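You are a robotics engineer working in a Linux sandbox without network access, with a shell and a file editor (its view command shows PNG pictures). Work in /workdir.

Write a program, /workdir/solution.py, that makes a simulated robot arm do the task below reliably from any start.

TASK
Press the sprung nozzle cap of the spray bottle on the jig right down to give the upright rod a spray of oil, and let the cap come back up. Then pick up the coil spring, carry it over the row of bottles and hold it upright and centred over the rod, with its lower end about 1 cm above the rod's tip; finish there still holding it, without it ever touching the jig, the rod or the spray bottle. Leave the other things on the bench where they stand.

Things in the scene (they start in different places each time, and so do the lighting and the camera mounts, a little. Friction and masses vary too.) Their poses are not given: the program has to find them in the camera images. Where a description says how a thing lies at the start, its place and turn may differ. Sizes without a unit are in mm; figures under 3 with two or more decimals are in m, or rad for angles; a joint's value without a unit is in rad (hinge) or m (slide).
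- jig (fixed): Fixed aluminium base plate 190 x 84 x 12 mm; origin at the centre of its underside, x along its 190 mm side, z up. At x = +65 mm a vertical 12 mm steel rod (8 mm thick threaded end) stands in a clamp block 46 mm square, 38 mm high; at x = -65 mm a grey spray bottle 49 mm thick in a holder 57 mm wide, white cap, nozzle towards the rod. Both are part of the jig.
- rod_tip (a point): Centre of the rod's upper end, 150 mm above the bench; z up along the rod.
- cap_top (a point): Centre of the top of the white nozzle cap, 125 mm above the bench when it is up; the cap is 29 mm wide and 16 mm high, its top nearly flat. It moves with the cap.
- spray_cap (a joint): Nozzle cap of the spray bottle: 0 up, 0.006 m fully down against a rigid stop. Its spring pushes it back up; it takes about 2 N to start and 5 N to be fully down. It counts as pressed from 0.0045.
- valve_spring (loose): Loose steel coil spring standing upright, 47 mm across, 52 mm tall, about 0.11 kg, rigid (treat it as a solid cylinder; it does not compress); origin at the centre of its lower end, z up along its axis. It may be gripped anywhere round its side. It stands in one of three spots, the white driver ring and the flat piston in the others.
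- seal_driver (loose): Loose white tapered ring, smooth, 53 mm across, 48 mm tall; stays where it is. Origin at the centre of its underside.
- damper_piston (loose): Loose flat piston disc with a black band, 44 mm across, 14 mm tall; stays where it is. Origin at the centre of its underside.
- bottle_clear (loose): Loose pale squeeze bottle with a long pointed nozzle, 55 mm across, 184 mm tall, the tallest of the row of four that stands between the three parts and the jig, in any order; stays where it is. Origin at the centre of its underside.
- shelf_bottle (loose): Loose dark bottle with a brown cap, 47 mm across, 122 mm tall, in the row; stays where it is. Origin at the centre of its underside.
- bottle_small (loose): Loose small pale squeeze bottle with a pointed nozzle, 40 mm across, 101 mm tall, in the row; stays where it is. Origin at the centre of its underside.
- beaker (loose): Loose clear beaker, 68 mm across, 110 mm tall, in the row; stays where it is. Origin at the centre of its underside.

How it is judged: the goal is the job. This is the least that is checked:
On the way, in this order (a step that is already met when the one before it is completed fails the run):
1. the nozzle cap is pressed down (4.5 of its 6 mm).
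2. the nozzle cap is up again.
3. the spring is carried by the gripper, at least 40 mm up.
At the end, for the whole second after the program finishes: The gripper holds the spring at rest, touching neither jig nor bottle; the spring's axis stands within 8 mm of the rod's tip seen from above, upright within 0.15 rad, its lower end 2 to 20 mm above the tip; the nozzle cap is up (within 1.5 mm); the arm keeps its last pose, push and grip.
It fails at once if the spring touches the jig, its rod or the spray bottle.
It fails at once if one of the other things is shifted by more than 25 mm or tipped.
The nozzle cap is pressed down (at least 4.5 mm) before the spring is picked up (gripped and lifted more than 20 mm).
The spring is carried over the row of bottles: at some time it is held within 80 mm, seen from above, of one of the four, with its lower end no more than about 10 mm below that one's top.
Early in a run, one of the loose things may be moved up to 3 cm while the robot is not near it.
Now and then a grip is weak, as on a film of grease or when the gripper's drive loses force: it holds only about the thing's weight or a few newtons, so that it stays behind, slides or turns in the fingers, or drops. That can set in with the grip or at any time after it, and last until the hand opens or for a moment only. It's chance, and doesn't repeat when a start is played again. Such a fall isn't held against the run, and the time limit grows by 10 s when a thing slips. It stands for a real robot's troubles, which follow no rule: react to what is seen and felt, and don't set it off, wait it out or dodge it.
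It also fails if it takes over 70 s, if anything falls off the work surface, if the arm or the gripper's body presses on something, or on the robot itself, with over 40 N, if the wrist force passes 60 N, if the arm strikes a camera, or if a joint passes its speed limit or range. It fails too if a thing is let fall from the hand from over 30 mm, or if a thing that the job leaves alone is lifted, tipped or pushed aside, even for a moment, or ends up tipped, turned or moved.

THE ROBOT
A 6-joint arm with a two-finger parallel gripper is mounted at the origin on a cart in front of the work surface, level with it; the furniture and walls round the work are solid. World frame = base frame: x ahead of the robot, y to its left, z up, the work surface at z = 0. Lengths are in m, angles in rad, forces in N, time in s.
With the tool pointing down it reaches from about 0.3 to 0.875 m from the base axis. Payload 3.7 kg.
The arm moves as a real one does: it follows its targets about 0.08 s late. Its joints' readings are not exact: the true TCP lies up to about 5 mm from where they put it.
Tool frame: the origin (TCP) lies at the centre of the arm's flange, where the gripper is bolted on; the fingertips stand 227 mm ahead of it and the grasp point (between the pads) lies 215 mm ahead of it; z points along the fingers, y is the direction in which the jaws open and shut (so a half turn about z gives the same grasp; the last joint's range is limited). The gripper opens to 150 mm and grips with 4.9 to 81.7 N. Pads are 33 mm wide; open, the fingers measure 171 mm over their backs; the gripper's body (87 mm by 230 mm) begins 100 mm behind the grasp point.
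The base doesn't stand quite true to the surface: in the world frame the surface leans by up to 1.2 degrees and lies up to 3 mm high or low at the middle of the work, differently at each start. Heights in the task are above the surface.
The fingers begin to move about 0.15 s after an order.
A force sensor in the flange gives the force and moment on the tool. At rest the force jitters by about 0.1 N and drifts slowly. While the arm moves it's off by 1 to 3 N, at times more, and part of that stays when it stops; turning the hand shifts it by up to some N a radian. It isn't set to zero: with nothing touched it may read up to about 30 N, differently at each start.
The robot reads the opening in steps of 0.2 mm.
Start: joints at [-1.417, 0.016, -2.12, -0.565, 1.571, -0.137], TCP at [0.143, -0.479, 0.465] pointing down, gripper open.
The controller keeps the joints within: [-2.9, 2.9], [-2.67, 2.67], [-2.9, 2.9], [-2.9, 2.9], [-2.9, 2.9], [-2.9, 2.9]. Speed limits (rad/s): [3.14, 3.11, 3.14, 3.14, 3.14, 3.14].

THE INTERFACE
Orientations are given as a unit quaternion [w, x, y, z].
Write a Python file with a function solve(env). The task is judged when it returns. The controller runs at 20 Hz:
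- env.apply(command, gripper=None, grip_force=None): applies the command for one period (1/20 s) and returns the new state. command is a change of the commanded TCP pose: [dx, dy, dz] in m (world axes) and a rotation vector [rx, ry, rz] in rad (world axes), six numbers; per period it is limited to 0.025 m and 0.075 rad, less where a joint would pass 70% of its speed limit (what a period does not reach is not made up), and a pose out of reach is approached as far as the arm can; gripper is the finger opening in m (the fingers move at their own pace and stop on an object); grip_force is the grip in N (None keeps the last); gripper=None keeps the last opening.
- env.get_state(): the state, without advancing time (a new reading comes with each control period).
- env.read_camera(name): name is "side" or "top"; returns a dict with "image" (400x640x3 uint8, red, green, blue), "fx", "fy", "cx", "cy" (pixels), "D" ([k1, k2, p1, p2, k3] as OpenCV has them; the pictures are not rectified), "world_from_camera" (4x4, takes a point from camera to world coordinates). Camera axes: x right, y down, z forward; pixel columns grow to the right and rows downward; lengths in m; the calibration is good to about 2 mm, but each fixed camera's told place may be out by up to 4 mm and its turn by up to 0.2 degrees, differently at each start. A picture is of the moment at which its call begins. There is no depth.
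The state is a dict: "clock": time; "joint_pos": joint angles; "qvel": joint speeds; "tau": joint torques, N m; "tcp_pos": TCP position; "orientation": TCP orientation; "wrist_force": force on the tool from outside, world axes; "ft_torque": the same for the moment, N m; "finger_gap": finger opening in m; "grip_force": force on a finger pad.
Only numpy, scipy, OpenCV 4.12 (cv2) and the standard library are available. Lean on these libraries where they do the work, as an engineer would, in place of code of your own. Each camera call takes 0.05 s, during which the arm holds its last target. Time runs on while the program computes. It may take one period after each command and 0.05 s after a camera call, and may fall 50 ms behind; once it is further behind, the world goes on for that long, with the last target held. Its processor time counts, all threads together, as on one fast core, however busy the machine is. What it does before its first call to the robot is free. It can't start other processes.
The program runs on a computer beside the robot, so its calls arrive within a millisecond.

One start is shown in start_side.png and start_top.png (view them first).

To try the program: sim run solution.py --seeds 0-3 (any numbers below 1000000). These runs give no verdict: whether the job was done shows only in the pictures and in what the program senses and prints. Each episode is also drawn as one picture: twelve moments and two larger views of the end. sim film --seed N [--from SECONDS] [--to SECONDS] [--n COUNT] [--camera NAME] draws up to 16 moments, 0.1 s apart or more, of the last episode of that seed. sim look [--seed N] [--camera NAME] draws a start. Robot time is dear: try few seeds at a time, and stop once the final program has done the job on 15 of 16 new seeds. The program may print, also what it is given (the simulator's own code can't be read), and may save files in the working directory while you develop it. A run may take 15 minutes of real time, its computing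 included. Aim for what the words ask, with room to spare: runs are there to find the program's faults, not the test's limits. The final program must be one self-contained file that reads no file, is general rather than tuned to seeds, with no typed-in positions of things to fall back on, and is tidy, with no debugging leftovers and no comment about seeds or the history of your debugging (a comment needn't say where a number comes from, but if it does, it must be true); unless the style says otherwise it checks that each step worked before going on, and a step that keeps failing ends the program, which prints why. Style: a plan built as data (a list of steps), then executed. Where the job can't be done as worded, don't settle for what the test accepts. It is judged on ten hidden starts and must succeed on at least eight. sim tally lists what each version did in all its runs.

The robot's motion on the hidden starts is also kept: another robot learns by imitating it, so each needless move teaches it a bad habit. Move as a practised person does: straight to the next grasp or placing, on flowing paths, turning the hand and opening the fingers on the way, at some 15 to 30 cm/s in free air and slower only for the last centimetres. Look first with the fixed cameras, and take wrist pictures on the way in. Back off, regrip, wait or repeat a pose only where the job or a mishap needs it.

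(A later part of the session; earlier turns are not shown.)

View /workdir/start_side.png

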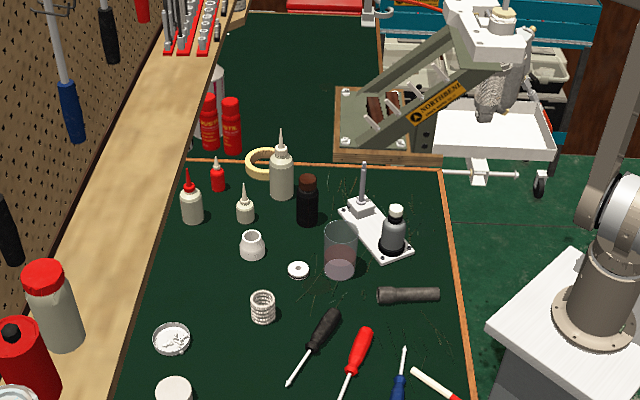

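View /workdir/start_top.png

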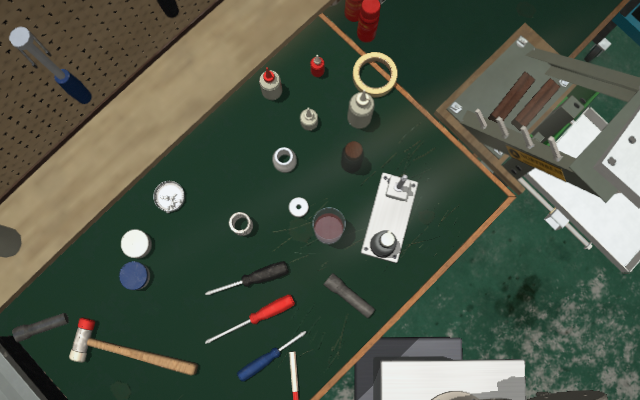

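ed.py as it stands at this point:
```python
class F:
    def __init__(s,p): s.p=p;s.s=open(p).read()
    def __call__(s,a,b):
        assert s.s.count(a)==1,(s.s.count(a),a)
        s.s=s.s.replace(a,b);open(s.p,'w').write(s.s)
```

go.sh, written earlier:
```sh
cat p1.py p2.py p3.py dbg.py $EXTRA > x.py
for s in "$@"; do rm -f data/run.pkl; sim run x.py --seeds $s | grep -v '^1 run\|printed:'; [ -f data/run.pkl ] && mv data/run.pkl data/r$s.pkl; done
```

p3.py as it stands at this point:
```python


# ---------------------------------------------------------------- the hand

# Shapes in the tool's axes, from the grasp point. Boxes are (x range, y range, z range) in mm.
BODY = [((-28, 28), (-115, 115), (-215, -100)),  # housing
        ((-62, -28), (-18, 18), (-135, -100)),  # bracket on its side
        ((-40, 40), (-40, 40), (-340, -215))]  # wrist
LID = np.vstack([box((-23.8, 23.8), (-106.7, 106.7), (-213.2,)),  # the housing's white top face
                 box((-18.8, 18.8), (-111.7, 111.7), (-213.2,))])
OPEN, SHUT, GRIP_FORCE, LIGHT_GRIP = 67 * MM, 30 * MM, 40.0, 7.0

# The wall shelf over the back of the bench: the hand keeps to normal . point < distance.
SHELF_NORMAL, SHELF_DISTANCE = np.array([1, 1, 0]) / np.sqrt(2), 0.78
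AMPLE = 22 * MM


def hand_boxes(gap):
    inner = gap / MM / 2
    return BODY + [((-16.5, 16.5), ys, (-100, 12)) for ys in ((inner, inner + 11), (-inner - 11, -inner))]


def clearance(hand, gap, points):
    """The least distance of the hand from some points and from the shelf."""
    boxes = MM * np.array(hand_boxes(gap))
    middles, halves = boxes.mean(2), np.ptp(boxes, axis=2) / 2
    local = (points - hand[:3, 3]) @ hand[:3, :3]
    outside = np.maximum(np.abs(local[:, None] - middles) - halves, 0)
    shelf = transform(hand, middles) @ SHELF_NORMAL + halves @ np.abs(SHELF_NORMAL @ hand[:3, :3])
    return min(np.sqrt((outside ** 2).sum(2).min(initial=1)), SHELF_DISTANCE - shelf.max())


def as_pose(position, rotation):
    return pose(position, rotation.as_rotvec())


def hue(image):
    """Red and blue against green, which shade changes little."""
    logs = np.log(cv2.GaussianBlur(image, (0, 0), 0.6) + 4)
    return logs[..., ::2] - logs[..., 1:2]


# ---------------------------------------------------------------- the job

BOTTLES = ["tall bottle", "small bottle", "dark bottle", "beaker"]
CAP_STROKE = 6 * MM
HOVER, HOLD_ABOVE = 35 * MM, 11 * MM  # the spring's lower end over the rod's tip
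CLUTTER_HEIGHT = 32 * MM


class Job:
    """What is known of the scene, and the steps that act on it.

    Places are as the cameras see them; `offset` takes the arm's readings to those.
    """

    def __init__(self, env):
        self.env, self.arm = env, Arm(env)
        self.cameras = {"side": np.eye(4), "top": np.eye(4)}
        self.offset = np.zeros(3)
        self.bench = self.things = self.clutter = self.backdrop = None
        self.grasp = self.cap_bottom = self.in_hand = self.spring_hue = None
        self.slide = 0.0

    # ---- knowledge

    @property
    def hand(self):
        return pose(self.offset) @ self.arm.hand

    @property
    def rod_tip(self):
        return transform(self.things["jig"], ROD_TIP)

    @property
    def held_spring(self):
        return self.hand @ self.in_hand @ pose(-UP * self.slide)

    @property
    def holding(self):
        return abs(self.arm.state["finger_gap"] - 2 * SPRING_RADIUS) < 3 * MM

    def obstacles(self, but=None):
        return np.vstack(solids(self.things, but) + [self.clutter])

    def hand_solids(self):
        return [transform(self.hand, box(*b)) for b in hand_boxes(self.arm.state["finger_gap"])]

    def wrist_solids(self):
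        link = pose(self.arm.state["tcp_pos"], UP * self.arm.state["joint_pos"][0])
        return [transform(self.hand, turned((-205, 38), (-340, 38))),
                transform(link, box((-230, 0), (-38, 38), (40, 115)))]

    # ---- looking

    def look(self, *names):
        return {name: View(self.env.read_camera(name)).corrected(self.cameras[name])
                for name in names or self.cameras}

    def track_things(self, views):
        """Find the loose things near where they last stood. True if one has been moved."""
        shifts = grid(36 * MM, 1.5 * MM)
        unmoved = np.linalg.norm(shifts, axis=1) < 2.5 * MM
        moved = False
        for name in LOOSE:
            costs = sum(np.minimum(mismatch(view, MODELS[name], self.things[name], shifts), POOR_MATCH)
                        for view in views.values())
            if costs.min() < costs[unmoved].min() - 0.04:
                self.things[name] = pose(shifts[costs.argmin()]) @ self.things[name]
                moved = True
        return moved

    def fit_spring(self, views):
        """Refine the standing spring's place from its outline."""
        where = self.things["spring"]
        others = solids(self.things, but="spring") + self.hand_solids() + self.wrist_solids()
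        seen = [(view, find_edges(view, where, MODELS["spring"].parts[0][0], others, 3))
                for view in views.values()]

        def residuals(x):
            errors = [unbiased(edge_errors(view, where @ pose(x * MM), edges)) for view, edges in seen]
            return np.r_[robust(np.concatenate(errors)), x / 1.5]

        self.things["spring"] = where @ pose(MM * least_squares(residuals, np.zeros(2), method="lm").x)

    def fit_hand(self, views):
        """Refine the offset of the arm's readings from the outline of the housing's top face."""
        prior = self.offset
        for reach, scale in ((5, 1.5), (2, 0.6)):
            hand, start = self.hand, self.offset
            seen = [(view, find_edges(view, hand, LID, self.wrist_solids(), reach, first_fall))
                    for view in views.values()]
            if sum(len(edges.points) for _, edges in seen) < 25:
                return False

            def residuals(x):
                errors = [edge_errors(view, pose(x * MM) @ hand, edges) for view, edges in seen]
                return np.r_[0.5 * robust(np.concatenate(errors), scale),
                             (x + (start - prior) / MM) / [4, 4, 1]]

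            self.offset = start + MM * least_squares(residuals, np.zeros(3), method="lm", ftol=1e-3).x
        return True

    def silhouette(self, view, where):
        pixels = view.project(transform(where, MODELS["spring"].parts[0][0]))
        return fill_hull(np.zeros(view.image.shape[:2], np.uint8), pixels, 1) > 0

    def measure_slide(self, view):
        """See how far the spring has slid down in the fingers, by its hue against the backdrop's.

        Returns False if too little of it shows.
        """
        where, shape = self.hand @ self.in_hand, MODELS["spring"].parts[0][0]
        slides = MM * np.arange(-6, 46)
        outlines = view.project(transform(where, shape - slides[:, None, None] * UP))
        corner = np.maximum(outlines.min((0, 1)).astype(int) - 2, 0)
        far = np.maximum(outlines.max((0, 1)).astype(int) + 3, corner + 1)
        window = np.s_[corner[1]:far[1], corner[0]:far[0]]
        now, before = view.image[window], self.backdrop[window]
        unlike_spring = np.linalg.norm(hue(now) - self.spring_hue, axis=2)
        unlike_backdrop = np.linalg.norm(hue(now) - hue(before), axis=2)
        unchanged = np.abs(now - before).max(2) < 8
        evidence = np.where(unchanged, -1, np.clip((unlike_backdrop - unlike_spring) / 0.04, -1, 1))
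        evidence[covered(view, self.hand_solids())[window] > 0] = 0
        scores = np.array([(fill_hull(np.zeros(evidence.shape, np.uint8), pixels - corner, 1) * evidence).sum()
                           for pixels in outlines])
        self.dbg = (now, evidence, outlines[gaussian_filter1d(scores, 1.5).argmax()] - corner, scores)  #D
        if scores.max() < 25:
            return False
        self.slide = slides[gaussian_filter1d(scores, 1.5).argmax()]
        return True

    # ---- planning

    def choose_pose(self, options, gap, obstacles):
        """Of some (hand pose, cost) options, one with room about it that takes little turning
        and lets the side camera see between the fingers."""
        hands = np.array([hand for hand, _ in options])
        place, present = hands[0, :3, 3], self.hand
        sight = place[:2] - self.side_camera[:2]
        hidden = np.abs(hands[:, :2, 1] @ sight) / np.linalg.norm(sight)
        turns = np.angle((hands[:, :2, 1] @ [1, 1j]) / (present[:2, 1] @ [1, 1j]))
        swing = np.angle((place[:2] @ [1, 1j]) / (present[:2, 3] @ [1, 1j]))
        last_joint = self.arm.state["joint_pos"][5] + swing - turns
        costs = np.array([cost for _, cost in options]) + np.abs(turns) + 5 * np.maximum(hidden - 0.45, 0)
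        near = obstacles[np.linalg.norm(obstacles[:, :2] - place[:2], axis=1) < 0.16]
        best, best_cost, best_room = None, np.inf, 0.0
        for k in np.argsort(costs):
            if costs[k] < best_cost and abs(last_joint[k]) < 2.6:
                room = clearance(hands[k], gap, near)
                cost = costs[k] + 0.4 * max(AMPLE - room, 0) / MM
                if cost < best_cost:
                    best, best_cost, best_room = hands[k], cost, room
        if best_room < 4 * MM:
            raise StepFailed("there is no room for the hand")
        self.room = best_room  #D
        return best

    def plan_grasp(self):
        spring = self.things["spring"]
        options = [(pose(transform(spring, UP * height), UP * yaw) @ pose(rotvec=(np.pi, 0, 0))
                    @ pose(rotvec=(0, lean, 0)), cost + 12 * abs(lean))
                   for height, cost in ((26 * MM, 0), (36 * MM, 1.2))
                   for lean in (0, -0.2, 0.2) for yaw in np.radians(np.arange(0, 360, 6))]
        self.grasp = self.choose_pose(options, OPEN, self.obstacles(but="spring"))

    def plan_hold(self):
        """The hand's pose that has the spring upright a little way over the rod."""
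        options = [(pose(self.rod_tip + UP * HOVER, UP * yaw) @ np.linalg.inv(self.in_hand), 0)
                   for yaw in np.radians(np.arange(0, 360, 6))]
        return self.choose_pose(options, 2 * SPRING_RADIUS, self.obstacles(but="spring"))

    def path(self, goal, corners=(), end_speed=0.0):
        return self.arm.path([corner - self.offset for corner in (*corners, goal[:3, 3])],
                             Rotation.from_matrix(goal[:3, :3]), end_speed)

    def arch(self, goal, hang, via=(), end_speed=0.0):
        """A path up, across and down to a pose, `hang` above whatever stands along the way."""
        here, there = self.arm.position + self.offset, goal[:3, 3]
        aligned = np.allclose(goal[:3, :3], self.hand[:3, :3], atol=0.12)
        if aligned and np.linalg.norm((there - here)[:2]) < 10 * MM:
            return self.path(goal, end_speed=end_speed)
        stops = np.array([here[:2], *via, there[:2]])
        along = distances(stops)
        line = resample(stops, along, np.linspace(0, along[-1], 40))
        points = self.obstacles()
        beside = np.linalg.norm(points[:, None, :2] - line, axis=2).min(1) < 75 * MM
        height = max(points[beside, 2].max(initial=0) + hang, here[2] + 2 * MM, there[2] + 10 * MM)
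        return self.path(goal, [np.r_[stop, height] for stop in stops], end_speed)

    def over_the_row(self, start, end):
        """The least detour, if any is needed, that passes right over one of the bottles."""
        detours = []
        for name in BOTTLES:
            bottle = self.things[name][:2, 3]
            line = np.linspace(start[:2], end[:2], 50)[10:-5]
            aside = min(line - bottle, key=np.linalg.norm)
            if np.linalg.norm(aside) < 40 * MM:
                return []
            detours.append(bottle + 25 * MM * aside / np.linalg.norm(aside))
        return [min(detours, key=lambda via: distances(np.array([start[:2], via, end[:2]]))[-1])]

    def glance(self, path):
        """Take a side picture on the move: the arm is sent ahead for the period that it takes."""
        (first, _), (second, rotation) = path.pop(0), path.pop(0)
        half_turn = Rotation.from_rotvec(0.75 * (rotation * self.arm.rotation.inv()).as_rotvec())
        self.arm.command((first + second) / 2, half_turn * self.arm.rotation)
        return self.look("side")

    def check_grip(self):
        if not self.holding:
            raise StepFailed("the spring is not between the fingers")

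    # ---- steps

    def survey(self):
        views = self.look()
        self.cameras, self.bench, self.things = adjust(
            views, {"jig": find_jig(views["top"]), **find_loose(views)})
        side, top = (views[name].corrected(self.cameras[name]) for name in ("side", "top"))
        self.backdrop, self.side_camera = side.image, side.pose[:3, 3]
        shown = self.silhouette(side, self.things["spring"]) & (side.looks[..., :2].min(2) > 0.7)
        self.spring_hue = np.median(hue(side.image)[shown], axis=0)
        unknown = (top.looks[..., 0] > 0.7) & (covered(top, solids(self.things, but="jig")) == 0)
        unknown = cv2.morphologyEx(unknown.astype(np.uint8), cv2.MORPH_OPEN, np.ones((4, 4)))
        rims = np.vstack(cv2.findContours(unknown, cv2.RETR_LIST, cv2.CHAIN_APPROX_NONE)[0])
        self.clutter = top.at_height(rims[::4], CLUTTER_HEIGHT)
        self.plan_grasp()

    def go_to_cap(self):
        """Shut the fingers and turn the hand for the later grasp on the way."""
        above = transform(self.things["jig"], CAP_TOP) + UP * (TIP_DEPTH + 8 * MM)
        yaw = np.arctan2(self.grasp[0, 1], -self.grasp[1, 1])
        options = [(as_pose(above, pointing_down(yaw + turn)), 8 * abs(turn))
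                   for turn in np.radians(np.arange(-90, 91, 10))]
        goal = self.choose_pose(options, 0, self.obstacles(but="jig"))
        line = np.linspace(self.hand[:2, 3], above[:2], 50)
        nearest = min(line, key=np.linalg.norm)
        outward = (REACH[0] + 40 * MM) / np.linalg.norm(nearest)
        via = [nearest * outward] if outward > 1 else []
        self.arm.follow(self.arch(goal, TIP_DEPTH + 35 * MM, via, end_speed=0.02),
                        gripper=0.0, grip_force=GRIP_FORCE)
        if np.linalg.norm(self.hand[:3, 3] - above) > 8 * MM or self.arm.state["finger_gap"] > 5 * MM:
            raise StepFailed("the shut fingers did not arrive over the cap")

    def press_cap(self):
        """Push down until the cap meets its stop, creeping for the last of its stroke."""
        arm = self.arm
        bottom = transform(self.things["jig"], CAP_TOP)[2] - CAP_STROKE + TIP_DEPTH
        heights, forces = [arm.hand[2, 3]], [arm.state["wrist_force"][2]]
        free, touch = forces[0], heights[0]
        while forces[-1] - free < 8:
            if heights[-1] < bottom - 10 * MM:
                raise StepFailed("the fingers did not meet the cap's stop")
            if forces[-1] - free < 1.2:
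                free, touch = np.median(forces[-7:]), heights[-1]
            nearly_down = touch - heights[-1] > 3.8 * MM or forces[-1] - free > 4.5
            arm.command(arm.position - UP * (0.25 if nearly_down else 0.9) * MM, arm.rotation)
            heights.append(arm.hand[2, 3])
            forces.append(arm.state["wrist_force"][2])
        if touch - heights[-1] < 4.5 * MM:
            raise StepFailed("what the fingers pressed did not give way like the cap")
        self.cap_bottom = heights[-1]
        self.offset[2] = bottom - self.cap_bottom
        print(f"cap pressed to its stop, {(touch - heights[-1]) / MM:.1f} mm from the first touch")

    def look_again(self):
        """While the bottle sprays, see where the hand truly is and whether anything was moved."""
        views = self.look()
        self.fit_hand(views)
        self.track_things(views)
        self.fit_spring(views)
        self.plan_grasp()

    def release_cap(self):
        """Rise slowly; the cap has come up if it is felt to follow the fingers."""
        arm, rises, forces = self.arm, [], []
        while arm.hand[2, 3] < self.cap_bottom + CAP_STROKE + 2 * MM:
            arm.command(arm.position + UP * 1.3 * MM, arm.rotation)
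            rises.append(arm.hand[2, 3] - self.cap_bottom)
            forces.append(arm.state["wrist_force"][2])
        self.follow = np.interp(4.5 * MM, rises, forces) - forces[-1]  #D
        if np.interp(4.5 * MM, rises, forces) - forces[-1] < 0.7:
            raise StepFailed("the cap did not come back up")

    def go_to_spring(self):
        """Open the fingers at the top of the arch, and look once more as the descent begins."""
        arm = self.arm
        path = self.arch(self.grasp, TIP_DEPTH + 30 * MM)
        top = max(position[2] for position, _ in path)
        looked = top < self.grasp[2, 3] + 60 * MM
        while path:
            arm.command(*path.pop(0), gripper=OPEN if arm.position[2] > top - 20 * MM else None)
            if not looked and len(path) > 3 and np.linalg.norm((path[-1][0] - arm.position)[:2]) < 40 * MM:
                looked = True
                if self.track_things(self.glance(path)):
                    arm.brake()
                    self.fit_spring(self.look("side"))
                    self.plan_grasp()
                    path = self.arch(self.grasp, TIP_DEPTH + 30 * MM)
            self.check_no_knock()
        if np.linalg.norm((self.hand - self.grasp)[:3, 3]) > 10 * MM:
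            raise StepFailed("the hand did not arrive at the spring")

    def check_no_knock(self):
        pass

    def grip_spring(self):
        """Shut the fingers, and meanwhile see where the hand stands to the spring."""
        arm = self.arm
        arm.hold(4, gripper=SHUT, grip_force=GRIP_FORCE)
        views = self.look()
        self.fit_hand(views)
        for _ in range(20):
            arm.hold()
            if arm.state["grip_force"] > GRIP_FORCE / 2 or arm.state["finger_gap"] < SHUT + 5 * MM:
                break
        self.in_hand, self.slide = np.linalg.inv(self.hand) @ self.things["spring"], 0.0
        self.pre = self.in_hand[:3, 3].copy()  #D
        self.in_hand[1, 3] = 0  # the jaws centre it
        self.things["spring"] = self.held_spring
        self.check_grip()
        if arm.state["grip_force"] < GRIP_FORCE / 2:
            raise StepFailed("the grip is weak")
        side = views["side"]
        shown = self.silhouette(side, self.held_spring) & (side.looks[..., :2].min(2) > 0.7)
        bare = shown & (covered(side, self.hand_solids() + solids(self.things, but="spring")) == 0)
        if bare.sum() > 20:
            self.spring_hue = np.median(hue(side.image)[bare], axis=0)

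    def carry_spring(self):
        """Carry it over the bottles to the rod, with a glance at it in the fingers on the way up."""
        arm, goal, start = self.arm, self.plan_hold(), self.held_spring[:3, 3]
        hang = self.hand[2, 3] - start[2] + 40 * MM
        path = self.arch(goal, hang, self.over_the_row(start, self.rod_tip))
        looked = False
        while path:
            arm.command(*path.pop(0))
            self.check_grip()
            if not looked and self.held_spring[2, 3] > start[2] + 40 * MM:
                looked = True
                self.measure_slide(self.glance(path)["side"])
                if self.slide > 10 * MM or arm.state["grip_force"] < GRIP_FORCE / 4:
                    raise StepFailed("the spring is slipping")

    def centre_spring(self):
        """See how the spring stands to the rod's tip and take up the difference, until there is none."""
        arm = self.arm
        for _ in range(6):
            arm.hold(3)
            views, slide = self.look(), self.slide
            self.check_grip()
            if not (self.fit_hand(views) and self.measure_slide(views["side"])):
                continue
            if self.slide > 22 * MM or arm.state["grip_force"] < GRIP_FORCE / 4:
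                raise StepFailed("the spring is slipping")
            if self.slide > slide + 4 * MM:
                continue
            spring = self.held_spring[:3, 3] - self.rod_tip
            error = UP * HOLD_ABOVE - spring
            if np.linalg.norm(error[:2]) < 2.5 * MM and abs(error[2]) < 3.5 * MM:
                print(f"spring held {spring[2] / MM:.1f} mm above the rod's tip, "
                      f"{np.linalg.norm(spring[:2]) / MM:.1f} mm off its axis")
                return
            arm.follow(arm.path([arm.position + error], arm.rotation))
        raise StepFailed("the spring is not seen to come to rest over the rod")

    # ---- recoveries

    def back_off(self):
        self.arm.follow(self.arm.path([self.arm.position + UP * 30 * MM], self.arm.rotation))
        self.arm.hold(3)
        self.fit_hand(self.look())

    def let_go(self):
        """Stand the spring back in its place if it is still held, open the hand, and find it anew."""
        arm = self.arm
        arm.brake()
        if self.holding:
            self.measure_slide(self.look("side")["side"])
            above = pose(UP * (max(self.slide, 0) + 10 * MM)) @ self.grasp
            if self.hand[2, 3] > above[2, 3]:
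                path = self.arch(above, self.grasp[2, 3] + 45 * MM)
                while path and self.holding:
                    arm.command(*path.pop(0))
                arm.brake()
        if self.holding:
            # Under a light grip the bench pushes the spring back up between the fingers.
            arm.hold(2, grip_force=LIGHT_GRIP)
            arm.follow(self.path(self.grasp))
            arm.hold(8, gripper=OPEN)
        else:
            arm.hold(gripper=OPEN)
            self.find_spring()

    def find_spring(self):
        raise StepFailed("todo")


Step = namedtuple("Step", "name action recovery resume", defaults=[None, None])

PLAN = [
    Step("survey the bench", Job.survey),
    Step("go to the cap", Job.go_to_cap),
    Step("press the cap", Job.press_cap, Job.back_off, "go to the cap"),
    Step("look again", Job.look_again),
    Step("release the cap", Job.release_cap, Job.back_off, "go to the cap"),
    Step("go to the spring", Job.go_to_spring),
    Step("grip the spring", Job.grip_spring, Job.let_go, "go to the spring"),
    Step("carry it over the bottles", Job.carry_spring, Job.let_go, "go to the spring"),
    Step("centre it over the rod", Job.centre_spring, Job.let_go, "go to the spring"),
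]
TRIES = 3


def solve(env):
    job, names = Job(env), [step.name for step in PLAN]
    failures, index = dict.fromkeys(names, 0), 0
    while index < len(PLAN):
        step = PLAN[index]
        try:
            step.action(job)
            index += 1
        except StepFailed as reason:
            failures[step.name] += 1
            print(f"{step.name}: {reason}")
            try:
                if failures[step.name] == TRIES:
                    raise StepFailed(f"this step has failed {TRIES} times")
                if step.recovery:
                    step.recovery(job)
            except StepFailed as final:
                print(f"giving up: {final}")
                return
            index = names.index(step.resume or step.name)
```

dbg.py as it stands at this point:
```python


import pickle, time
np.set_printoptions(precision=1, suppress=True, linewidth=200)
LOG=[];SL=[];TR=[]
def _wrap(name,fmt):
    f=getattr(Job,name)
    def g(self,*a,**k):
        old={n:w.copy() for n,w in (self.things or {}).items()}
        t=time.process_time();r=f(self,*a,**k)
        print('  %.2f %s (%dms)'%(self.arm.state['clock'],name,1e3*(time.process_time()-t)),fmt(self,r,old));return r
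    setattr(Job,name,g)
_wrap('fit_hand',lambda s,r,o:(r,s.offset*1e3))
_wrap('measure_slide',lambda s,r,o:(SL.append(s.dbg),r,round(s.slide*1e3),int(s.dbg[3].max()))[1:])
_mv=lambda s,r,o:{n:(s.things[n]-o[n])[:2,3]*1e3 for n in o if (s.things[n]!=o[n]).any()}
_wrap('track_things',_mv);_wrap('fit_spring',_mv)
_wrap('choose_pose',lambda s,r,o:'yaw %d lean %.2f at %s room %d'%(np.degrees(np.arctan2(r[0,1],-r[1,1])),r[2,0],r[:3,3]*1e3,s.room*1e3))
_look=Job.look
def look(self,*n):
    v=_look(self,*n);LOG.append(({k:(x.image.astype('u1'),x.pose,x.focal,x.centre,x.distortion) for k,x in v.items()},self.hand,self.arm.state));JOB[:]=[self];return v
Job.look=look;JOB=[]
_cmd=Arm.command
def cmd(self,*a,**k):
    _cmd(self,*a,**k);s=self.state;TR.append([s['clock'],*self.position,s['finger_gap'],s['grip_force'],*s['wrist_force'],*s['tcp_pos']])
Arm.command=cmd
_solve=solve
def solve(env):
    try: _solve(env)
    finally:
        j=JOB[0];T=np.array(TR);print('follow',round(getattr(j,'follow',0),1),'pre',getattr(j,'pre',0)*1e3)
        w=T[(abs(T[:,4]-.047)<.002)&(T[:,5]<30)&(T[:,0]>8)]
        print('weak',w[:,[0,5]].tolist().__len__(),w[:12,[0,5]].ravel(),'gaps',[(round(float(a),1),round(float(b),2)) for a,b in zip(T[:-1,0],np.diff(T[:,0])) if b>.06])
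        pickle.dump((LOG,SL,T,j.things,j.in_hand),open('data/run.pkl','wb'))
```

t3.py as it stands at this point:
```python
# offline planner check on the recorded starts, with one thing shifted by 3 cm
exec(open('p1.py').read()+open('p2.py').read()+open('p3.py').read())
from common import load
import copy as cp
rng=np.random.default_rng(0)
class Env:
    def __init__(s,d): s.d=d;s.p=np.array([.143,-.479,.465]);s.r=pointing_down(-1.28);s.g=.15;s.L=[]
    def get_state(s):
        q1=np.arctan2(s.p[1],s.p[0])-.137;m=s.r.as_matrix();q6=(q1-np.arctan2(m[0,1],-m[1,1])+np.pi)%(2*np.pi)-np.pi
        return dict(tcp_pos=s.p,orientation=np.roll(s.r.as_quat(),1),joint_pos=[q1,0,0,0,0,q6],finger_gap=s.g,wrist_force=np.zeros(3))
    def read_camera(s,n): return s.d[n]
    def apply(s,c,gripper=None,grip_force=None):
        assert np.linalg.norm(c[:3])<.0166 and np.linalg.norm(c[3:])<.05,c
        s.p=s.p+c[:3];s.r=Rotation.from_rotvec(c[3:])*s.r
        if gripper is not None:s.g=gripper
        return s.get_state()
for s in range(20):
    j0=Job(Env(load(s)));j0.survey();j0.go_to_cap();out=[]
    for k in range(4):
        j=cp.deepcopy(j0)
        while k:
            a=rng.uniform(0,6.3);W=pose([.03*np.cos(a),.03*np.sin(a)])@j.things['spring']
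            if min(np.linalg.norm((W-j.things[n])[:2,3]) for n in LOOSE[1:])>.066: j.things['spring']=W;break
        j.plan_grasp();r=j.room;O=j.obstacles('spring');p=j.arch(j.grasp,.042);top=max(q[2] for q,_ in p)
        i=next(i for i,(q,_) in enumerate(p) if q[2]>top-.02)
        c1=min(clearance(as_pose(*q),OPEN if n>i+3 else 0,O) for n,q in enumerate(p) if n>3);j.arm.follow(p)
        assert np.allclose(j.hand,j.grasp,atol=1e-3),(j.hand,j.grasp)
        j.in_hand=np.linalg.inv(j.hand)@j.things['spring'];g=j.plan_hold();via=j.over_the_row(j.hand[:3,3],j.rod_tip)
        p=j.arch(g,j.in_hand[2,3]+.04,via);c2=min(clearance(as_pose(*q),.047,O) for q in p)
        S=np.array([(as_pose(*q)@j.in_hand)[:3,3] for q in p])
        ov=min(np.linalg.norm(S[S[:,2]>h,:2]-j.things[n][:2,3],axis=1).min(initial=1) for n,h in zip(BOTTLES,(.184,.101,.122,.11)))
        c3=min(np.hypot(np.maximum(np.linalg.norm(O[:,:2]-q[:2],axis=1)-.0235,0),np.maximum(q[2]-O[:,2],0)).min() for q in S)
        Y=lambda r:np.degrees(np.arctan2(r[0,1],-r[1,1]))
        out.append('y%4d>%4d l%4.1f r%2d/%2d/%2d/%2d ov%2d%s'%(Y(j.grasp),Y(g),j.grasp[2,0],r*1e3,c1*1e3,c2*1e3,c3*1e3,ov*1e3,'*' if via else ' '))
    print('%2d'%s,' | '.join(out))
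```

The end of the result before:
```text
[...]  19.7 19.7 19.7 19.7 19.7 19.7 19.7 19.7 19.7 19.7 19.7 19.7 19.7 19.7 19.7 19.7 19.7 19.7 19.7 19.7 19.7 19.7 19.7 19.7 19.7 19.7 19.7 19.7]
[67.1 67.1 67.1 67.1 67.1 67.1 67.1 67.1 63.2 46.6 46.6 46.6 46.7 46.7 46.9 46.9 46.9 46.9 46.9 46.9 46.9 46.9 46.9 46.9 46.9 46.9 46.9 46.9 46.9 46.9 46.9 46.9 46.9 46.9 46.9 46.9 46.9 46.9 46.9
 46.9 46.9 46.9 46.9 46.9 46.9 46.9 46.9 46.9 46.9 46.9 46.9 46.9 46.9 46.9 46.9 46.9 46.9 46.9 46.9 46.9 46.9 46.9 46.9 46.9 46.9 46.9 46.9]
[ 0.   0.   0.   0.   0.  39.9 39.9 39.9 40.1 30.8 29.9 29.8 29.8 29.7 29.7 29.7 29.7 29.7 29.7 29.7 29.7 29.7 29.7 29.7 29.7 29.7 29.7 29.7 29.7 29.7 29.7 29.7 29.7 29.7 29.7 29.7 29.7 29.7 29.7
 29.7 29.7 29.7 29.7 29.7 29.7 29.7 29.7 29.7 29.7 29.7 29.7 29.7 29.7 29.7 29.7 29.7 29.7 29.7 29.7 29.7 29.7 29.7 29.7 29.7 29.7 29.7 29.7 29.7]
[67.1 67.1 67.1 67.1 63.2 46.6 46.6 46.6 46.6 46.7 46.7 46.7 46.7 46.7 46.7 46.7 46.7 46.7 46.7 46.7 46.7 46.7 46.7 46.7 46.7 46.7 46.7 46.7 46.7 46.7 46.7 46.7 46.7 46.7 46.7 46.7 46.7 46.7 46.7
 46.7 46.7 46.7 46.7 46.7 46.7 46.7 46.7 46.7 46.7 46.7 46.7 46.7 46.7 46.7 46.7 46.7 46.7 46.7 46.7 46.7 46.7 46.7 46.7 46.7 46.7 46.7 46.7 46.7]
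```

```bash
cd /workdir; python3 - <<'E'
exec(open('p1.py').read()+open('p2.py').read())
r=schedule(rounded([[.4913,.0928,.1367],[.4913,.0928,.23],[.6054,.3431,.23],[.6054,.3431,.1305]]),0,0)
print('grasp z near the shelf hit',r[27:34,:3].round(3))
from ed import F
R=F('p3.py')
R('''# The wall shelf over the back of the bench: the hand keeps to normal . point < distance.
SHELF_NORMAL, SHELF_DISTANCE = np.array([1, 1, 0]) / np.sqrt(2), 0.78
AMPLE = 22 * MM''','''# The wall shelf over the back of the bench: its edge is where normal . point = distance.
SHELF_NORMAL, SHELF_DISTANCE = np.array([1, 1, 0]) / np.sqrt(2), 0.78
OVER_SHELF = 0.25  # with the grasp point this high, the housing passes above the shelf
AMPLE = 22 * MM''')
R('''                cost = costs[k] + 0.4 * max(AMPLE - room, 0) / MM''','''                cost = costs[k] + 0.03 * (max(AMPLE - room, 0) / MM) ** 2 + 100 * (room < SCANT)''')
R("AMPLE = 22 * MM","AMPLE, SCANT = 22 * MM, 3 * MM  # room about the hand")
R('''        if best_room < 4 * MM:
            raise StepFailed("there is no room for the hand")
        self.room = best_room  #D
        return best
''','''        if best_room < SCANT:
            raise StepFailed("there is no room for the hand")
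        self.room = best_room  #D
        return best
''')
R('''def choose_pose(self, options, gap, obstacles):
        """Of some (hand pose, cost) options,''','''def choose(self, options, obstacles):
        """Of some options for the hand,''')
R("[hand for hand, _ in options]","[option.hand for option in options]")
R("[cost for _, cost in options]","[option.cost for option in options]")
R("clearance(hands[k], gap, near)","clearance(hands[k], options[k].gap, near)")
R("= hands[k], cost, room","= options[k], cost, room")
a=R.s.index("        options = [(pose(transform(spring");b=R.s.index("    def plan_hold")
R(R.s[a:b],'''        turns = [pose(rotvec=UP * yaw) @ pose(rotvec=(np.pi, 0, 0)) for yaw in YAWS]
        leans = [(pose(rotvec=(0, lean, 0)), 12 * abs(lean)) for lean in (0, -0.15, 0.15, -0.3, 0.3)]
        places = [(pose(transform(spring, UP * height * MM)), cost) for height, cost in ((26, 0), (36, 1.5))]
        options = [Option(place @ turn @ lean, gap, place_cost + lean_cost + gap_cost)
                   for place, place_cost in places for lean, lean_cost in leans for turn in turns
                   for gap, gap_cost in ((OPEN, 0), (BARELY_OPEN, 2.5))]
        self.grasp, self.opening, _ = self.choose(options, self.obstacles(but="spring"))

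''')
R('''[(pose(self.rod_tip + UP * HOVER, UP * yaw) @ np.linalg.inv(self.in_hand), 0)
                   for yaw in np.radians(np.arange(0, 360, 6))]
        return self.choose_pose(options, 2 * SPRING_RADIUS, self.obstacles(but="spring"))''','''[Option(pose(self.rod_tip + UP * HOVER, UP * yaw) @ np.linalg.inv(self.in_hand),
                          2 * SPRING_RADIUS, 0) for yaw in YAWS]
        return self.choose(options, self.obstacles(but="spring")).hand''')
R("[(as_pose(above, pointing_down(yaw + turn)), 8 * abs(turn))","[Option(as_pose(above, pointing_down(yaw + turn)), 0, 8 * abs(turn))")
R('self.choose_pose(options, 0, self.obstacles(but="jig"))','self.choose(options, self.obstacles(but="jig")).hand')
R("OPEN, SHUT, GRIP_FORCE, LIGHT_GRIP = 67 * MM, 30 * MM, 40.0, 7.0","""OPEN, BARELY_OPEN, SHUT = 68 * MM, 58 * MM, 30 * MM
GRIP_FORCE, LIGHT_GRIP = 40.0, 7.0
YAWS = np.radians(np.arange(0, 360, 6))

Option = namedtuple("Option", "hand gap cost")""")
R("self.grasp = self.cap_bottom =","self.grasp = self.opening = self.cap_bottom =")
R("gripper=OPEN if arm","gripper=self.opening if arm")
R("arm.hold(8, gripper=OPEN)","arm.hold(6, gripper=self.opening)")
R("arm.hold(gripper=OPEN)","arm.hold(gripper=self.opening)")
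R('''there[2] + 10 * MM)
''','''there[2] + 10 * MM)
        if any(SHELF_DISTANCE - stop @ SHELF_NORMAL[:2] < 0.14 for stop in via):
            height = max(height, OVER_SHELF)
''')
R('''            self.check_no_knock()
''','''            if np.linalg.norm(arm.state["wrist_force"] - free) > 18:
                raise StepFailed("the hand has run into something")
''')
R('''        looked = top < self''','''        free = arm.state["wrist_force"]
        looked = top < self''')
R('''    def check_no_knock(self):
        pass

''','')
R('''if self.slide > 10 * MM or arm.state["grip_force"] < GRIP_FORCE / 4:''','if self.slide > 8 * MM:')
R('''if self.slide > 22 * MM or arm.state["grip_force"] < GRIP_FORCE / 4:''','''if SPRING_HEIGHT + TIP_DEPTH - self.in_hand[2, 3] - self.slide < 12 * MM:''')
R('''        if arm.state["grip_force"] < GRIP_FORCE / 2:
            raise''','''        if arm.state["grip_force"] < GRIP_FORCE / 4:
            raise''')
R("for _ in range(20):","for _ in range(12):")
R('''    def find_spring(self):
        raise StepFailed("todo")
''','''    def find_spring(self):
        """Look for the spring where it stood; failing that, clear the view and search the bench."""
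        arm, model = self.arm, MODELS["spring"]
        arm.hold(6)
        side = self.look("side")["side"]
        cost, where = best_match(side, model, self.things["spring"], 12 * MM)
        if cost > 0.2:
            aside = self.hand
            aside[:3, 3] = transform(self.things["jig"], CAP_TOP) + UP * 0.11
            arm.follow(self.arch(aside, TIP_DEPTH + 30 * MM))
            arm.hold(3)
            where = self.search_bench()
        self.things["spring"] = where
        self.fit_spring(self.look())
        self.plan_grasp()

    def search_bench(self):
        views, model = self.look(), MODELS["spring"]
        self.track_things(views)
        top = views["top"]
        others = np.array([self.things[name][:2, 3] for name in LOOSE if name != "spring"])
        found = [best_match(top, model, self.bench @ pose(spot[:2]), 15 * MM)
                 for spot in top.at_height(blobs(top, 13 * MM, 46 * MM), SPRING_HEIGHT / 2)
                 if np.linalg.norm(others - spot[:2], axis=1).min() > 35 * MM]
        cost, where = min(found, key=lambda f: f[0], default=(1, None))
        print('search', cost, where[:3, 3] * 1e3)  #D
        if cost > 0.2:
            raise StepFailed("the spring is not seen standing upright on the bench")
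        return where

    def withdraw(self):
        """After a knock, go straight up and look at everything again."""
        arm = self.arm
        arm.command(arm.hand[:3, 3], arm.rotation)
        arm.follow(arm.path([arm.position + UP * 80 * MM], arm.rotation))
        arm.hold(3)
        self.look_again()
''')
R('Job.go_to_spring),','Job.go_to_spring, Job.withdraw),')
R=F('dbg.py')
R("""_wrap('choose_pose',lambda s,r,o:'yaw %d lean %.2f at %s room %d'%(np.degrees(np.arctan2(r[0,1],-r[1,1])),r[2,0],r[:3,3]*1e3,s.room*1e3))""","""_wrap('choose',lambda s,r,o:'yaw %d lean %.2f at %s gap %d room %d'%(np.degrees(np.arctan2(r[0][0,1],-r[0][1,1])),r[0][2,0],r[0][:3,3]*1e3,r.gap*1e3,s.room*1e3))""")
R("T[:,5]<30","T[:,5]<15")
R=F('t3.py')
R("OPEN if n","j.opening if n")
R("        j.plan_grasp();r=","        try: j.plan_grasp()\n        except StepFailed: out.append('NONE %s'%j.things['spring'][:2,3]);continue\n        r=")
E
OMP_NUM_THREADS=1 python3 t3.py; bash go.sh 1 3 12 13
```

```text
grasp z near the shelf hit [[0.596 0.324 0.216]
 [0.6   0.331 0.207]
 [0.603 0.337 0.197]
 [0.604 0.341 0.184]
 [0.605 0.343 0.171]
 [0.605 0.343 0.161]
 [0.605 0.343 0.152]]
 0 y   6> -17 l 0.0 r16/16/18/26 ov14  | y  12> -17 l 0.0 r 8/ 8/ 8/ 8 ov25  | y  29> -17 l 0.0 r22/22/23/34 ov 1  | y  29> -17 l 0.0 r21/21/21/34 ov 2 
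 1 y   6> -17 l 0.0 r11/11/14/28 ov32  | y  24> -18 l 0.0 r15/15/17/25 ov30* | y -36> -35 l 0.0 r14/14/15/18 ov15  | y  24> -18 l 0.0 r19/19/21/29 ov30*
 2 y   6> -23 l 0.0 r14/14/15/34 ov32  | y   0> -23 l 0.0 r14/14/16/30 ov25  | y  12> -23 l 0.1 r10/ 9/12/30 ov15  | y   6> -23 l 0.0 r14/14/16/26 ov21 
 3 y   6> -24 l 0.3 r13/13/19/31 ov 7  | y  36> -24 l 0.0 r20/20/20/34 ov21  | y   6> -24 l 0.0 r20/20/20/33 ov 4  | y  18> -24 l 0.3 r13/13/13/28 ov13 
 4 y -84> -72 l 0.0 r19/19/19/31 ov 7  | y -66> -66 l 0.0 r31/24/33/34 ov10  | y-108> -72 l 0.0 r19/19/23/32 ov25  | y -66> -66 l 0.0 r28/24/30/34 ov 6 
 5 y-120> -66 l 0.0 r18/18/18/34 ov27  | y-120> -66 l 0.0 r18/18/19/34 ov39  | y-120> -66 l 0.0 r18/18/19/34 ov28* | y-114> -66 l 0.0 r14/14/17/29 ov33 
 6 y -66> -65 l 0.0 r16/16/17/34 ov40* | y -59> -59 l 0.0 r14/14/16/33 ov36* | y -59> -59 l 0.0 r13/13/15/33 ov36* | y -78> -65 l 0.0 r14/14/15/20 ov43*
 7 y -59> -60 l 0.0 r19/19/19/29 ov19  | y -59> -60 l 0.0 r22/22/22/34 ov23  | y  24> -17 l 0.0 r19/19/19/32 ov 9  | y -59> -60 l 0.0 r31/31/37/30 ov19 
 8 y  29> -23 l 0.0 r24/24/24/34 ov26  | y  36> -23 l 0.0 r23/23/23/34 ov28  | y  42> 107 l 0.0 r20/20/20/23 ov34  | y  29> -23 l 0.0 r21/21/21/34 ov20 
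 9 y -96> -72 l 0.0 r20/20/20/34 ov14  | y-108> -72 l 0.0 r26/26/26/34 ov28  | y-102> -72 l 0.0 r25/25/25/34 ov 8  | y -66> -66 l 0.0 r22/22/22/34 ov 2 
10 y -23> -23 l 0.0 r21/21/26/34 ov25  | y -23> -23 l 0.0 r24/24/32/34 ov20  | y -23> -23 l 0.0 r25/25/24/20 ov29* | y -23> -23 l 0.0 r21/21/30/34 ov22 
11 y -90> -71 l 0.0 r18/18/18/34 ov38  | y -72> -71 l 0.0 r21/21/21/34 ov28  | y -23> -24 l 0.0 r21/21/21/34 ov29* | y -72> -71 l 0.0 r23/23/23/34 ov29*
12 y -66> -65 l 0.0 r26/25/ 3/29 ov45* | y -66> -65 l 0.0 r25/25/ 5/ 8 ov46* | y -66> -65 l 0.0 r34/25/ 0/34 ov44* | y-102> -65 l 0.0 r18/18/ 9/10 ov47*
13 y  36> -18 l 0.0 r17/17/18/34 ov15  | y  24> -18 l 0.0 r16/16/17/34 ov16  | y  24> -18 l 0.3 r 8/ 8/ 9/25 ov 9  | y  54> 113 l 0.0 r21/21/22/34 ov 6 
14 y -66> -65 l 0.0 r23/23/27/34 ov 1  | y -66> -65 l 0.0 r32/27/37/34 ov 4  | y -66> -65 l 0.0 r20/20/30/34 ov 4  | y -66> -65 l 0.0 r46/27/46/34 ov 3 
15 y  -5> -23 l 0.0 r18/18/20/29 ov 1  | y -12> -24 l 0.0 r26/24/33/34 ov12  | y -36> -36 l 0.0 r21/21/27/34 ov 1  | y -12> -24 l 0.0 r34/24/39/34 ov 6 
16 y -18> -24 l 0.0 r21/21/22/34 ov39* | y -18> -24 l 0.0 r22/22/23/32 ov36* | y  -5> -24 l 0.0 r17/17/17/21 ov37* | y -36> -36 l 0.0 r15/15/17/27 ov40*
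17 y -66> -66 l 0.0 r31/27/32/34 ov29* | y -59> -60 l 0.0 r42/27/51/34 ov29* | y -59> -60 l 0.0 r38/24/38/34 ov29* | y -66> -66 l 0.0 r17/17/24/34 ov29*
18 y -66> -65 l 0.0 r35/24/45/34 ov22  | y -66> -65 l 0.0 r19/19/29/34 ov29  | y -66> -65 l 0.0 r43/24/45/34 ov 7  | y -66> -65 l 0.0 r28/24/31/34 ov39 
19 y -72> -72 l 0.0 r22/22/24/34 ov 5  | y -72> -72 l 0.0 r18/18/29/34 ov17  | y -66> -66 l 0.0 r14/14/24/34 ov19  | y -66> -66 l 0.0 r19/19/29/34 ov16 
seed 1: ran (12.75 s, 0.9 s of it while the program computed)
  peaks (forces smoothed over 0.04 s; joint_speed as a share of its limit): {'wrist_N': 17.13, 'joint_speed': 0.28}
      0.00 choose (27ms) yaw 6 lean 0.00 at [556.3 392.9  25. ] gap 68 room 11
      0.00 choose (3ms) yaw 6 lean -0.00 at [498.4 186.9 145.3] gap 0 room 72
    cap pressed to its stop, 6.7 mm from the first touch
      5.75 fit_hand (7ms) (True, array([-0.3,  0.5,  3.4]))
      5.75 track_things (31ms) {'spring': array([22.5, -9. ])}
      5.75 fit_spring (3ms) {'spring': array([ 0.5, -1.1])}
      5.75 choose (11ms) yaw 29 lean 0.00 at [579.3 382.8  25. ] gap 68 room 17
      7.25 track_things (15ms) {}
      8.20 fit_hand (7ms) (True, array([0.3, 0.5, 3.4]))
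      8.35 choose (4ms) yaw -18 lean 0.02 at [623.6 226.8 211.2] gap 47 room 54
      8.85 measure_slide (0ms) (True, -2, 87)
      10.65 fit_hand (7ms) (True, array([-0.3, -0.2,  3.3]))
      10.65 measure_slide (3ms) (True, 0, 381)
      11.35 fit_hand (4ms) (True, array([-0.5, -0.2,  3.5]))
      11.35 measure_slide (3ms) (True, -1, 354)
    spring held 11.8 mm above the rod's tip, 0.4 mm off its axis
    follow 3.1 pre [-1.7 -0.9 27.6]
    weak 0 [] gaps [(5.8, 0.15), (7.2, 0.1), (8.2, 0.15), (8.8, 0.1), (10.7, 0.15)]
seed 1 drawn, picture: /workdir/pics/film_26_1.png
seed 3: ran (14.32 s, 1.02 s of it while the program computed)
  peaks (forces smoothed over 0.04 s; joint_speed as a share of its limit): {'wrist_N': 18.71, 'joint_speed': 0.43}
      0.00 choose (39ms) yaw 6 lean 0.30 at [548.2 425.7  26.5] gap 68 room 13
      0.00 choose (0ms) yaw 6 lean -0.00 at [437.8  48.8 143.5] gap 0 room 96
    cap pressed to its stop, 6.6 mm from the first touch
      5.47 fit_hand (7ms) (True, array([ 1.3, -2.3,  5.7]))
      5.47 track_things (27ms) {'spring': array([21. , -7.5])}
      5.47 fit_spring (8ms) {'spring': array([ 0.4, -1.1])}
      5.47 choose (7ms) yaw 54 lean 0.00 at [569.7 417.1  26.5] gap 68 room 25
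      7.62 track_things (15ms) {}
      8.57 fit_hand (7ms) (True, array([ 2. , -2.2,  4.4]))
      8.72 choose (0ms) yaw 107 lean -0.01 at [567.1  57.4 211.8] gap 47 room 52
      9.22 measure_slide (4ms) (False, 0, 15)
      11.52 fit_hand (7ms) (True, array([ 2.2, -3.8,  4.7]))
      11.52 measure_slide (0ms) (True, -4, 166)
      12.22 fit_hand (8ms) (True, array([ 2. , -3.6,  5.5]))
      12.22 measure_slide (3ms) (True, 2, 170)
      12.47 fit_hand (7ms) (True, array([ 1.8, -3.6,  5.7]))
      12.47 measure_slide (0ms) (True, 2, 161)
      12.92 fit_hand (8ms) (True, array([ 1.7, -3.6,  5.6]))
      12.92 measure_slide (3ms) (True, 3, 168)
    spring held 11.5 mm above the rod's tip, 0.8 mm off its axis
    follow 3.0 pre [-0.9 -0.6 26. ]
    weak 3 [11.7 12.5 11.8 11.2 11.8 11.1] gaps [(5.5, 0.15), (7.6, 0.1), (8.6, 0.15), (9.2, 0.1), (11.5, 0.15), (12.2, 0.15), (12.5, 0.15)]
seed 3 drawn, picture: /workdir/pics/film_27_3.png
seed 12: ran (12.67 s, 0.97 s of it while the program computed)
  peaks (forces smoothed over 0.04 s; joint_speed as a share of its limit): {'wrist_N': 12.94, 'joint_speed': 0.31}
      0.00 choose (0ms) yaw -66 lean 0.00 at [527.8 306.9  26. ] gap 68 room 26
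      0.00 choose (0ms) yaw -66 lean -0.00 at [535.4 208.8 146.6] gap 0 room 81
    cap pressed to its stop, 6.5 mm from the first touch
      5.88 fit_hand (12ms) (True, array([1.9, 0.9, 2.4]))
      5.88 track_things (28ms) {'spring': array([-13.5,   9. ])}
      5.88 fit_spring (8ms) {'spring': array([0.3, 0.3])}
      5.88 choose (0ms) yaw -66 lean 0.00 at [514.6 316.2  26. ] gap 68 room 26
      7.03 track_things (15ms) {}
      8.03 fit_hand (4ms) (True, array([2.7, 1. , 1.9]))
      8.18 choose (0ms) yaw -65 lean -0.02 at [662.1 179.6 215.4] gap 47 room 53
      8.68 measure_slide (3ms) (True, 3, 181)
      10.57 fit_hand (4ms) (True, array([ 1.7, -0.7,  2. ]))
      10.57 measure_slide (0ms) (True, -1, 345)
      11.28 fit_hand (8ms) (True, array([ 1.4, -0.7,  2. ]))
      11.28 measure_slide (0ms) (True, 0, 329)
    spring held 9.2 mm above the rod's tip, 0.7 mm off its axis
    follow 2.6 pre [-0.1  1.  26.9]
    weak 0 [] gaps [(5.9, 0.15), (7.0, 0.1), (8.0, 0.15), (8.7, 0.1), (10.6, 0.15)]
seed 12 drawn, picture: /workdir/pics/film_28_12.png
seed 13: ran (13.53 s, 0.93 s of it while the program computed)
  peaks (forces smoothed over 0.04 s; joint_speed as a share of its limit): {'wrist_N': 16.67, 'joint_speed': 0.28}
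      0.00 choose (11ms) yaw 36 lean 0.00 at [560.6 442.1  25.7] gap 68 room 17
      0.00 choose (0ms) yaw 36 lean -0.00 at [533.5 150.4 144.3] gap 0 room 62
    cap pressed to its stop, 6.9 mm from the first touch
      5.83 fit_hand (7ms) (True, array([ 1. , -1.5,  3.3]))
      5.83 track_things (27ms) {'spring': array([ -7.5, -27. ])}
      5.83 fit_spring (7ms) {'spring': array([ 1.2, -0.1])}
      5.83 choose (4ms) yaw 18 lean 0.00 at [554.3 415.   25.7] gap 68 room 16
      7.73 track_things (19ms) {}
      8.93 fit_hand (11ms) (True, array([ 2.2, -1. ,  3.6]))
      9.08 choose (0ms) yaw -18 lean 0.01 at [663.9 128.1 210.9] gap 47 room 54
      9.58 measure_slide (1ms) (True, 1, 178)
      11.43 fit_hand (11ms) (True, array([ 0.9, -2.1,  4.4]))
      11.43 measure_slide (3ms) (True, 0, 338)
      12.13 fit_hand (7ms) (True, array([ 0.9, -2.1,  4.6]))
      12.13 measure_slide (3ms) (True, 0, 307)
    spring held 10.6 mm above the rod's tip, 0.6 mm off its axis
    follow 3.2 pre [-2.4 -0.4 27.6]
    weak 0 [] gaps [(5.8, 0.15), (7.7, 0.1), (8.9, 0.15), (9.6, 0.1), (11.4, 0.15)]
seed 13 drawn, picture: /workdir/pics/film_29_13.png
```

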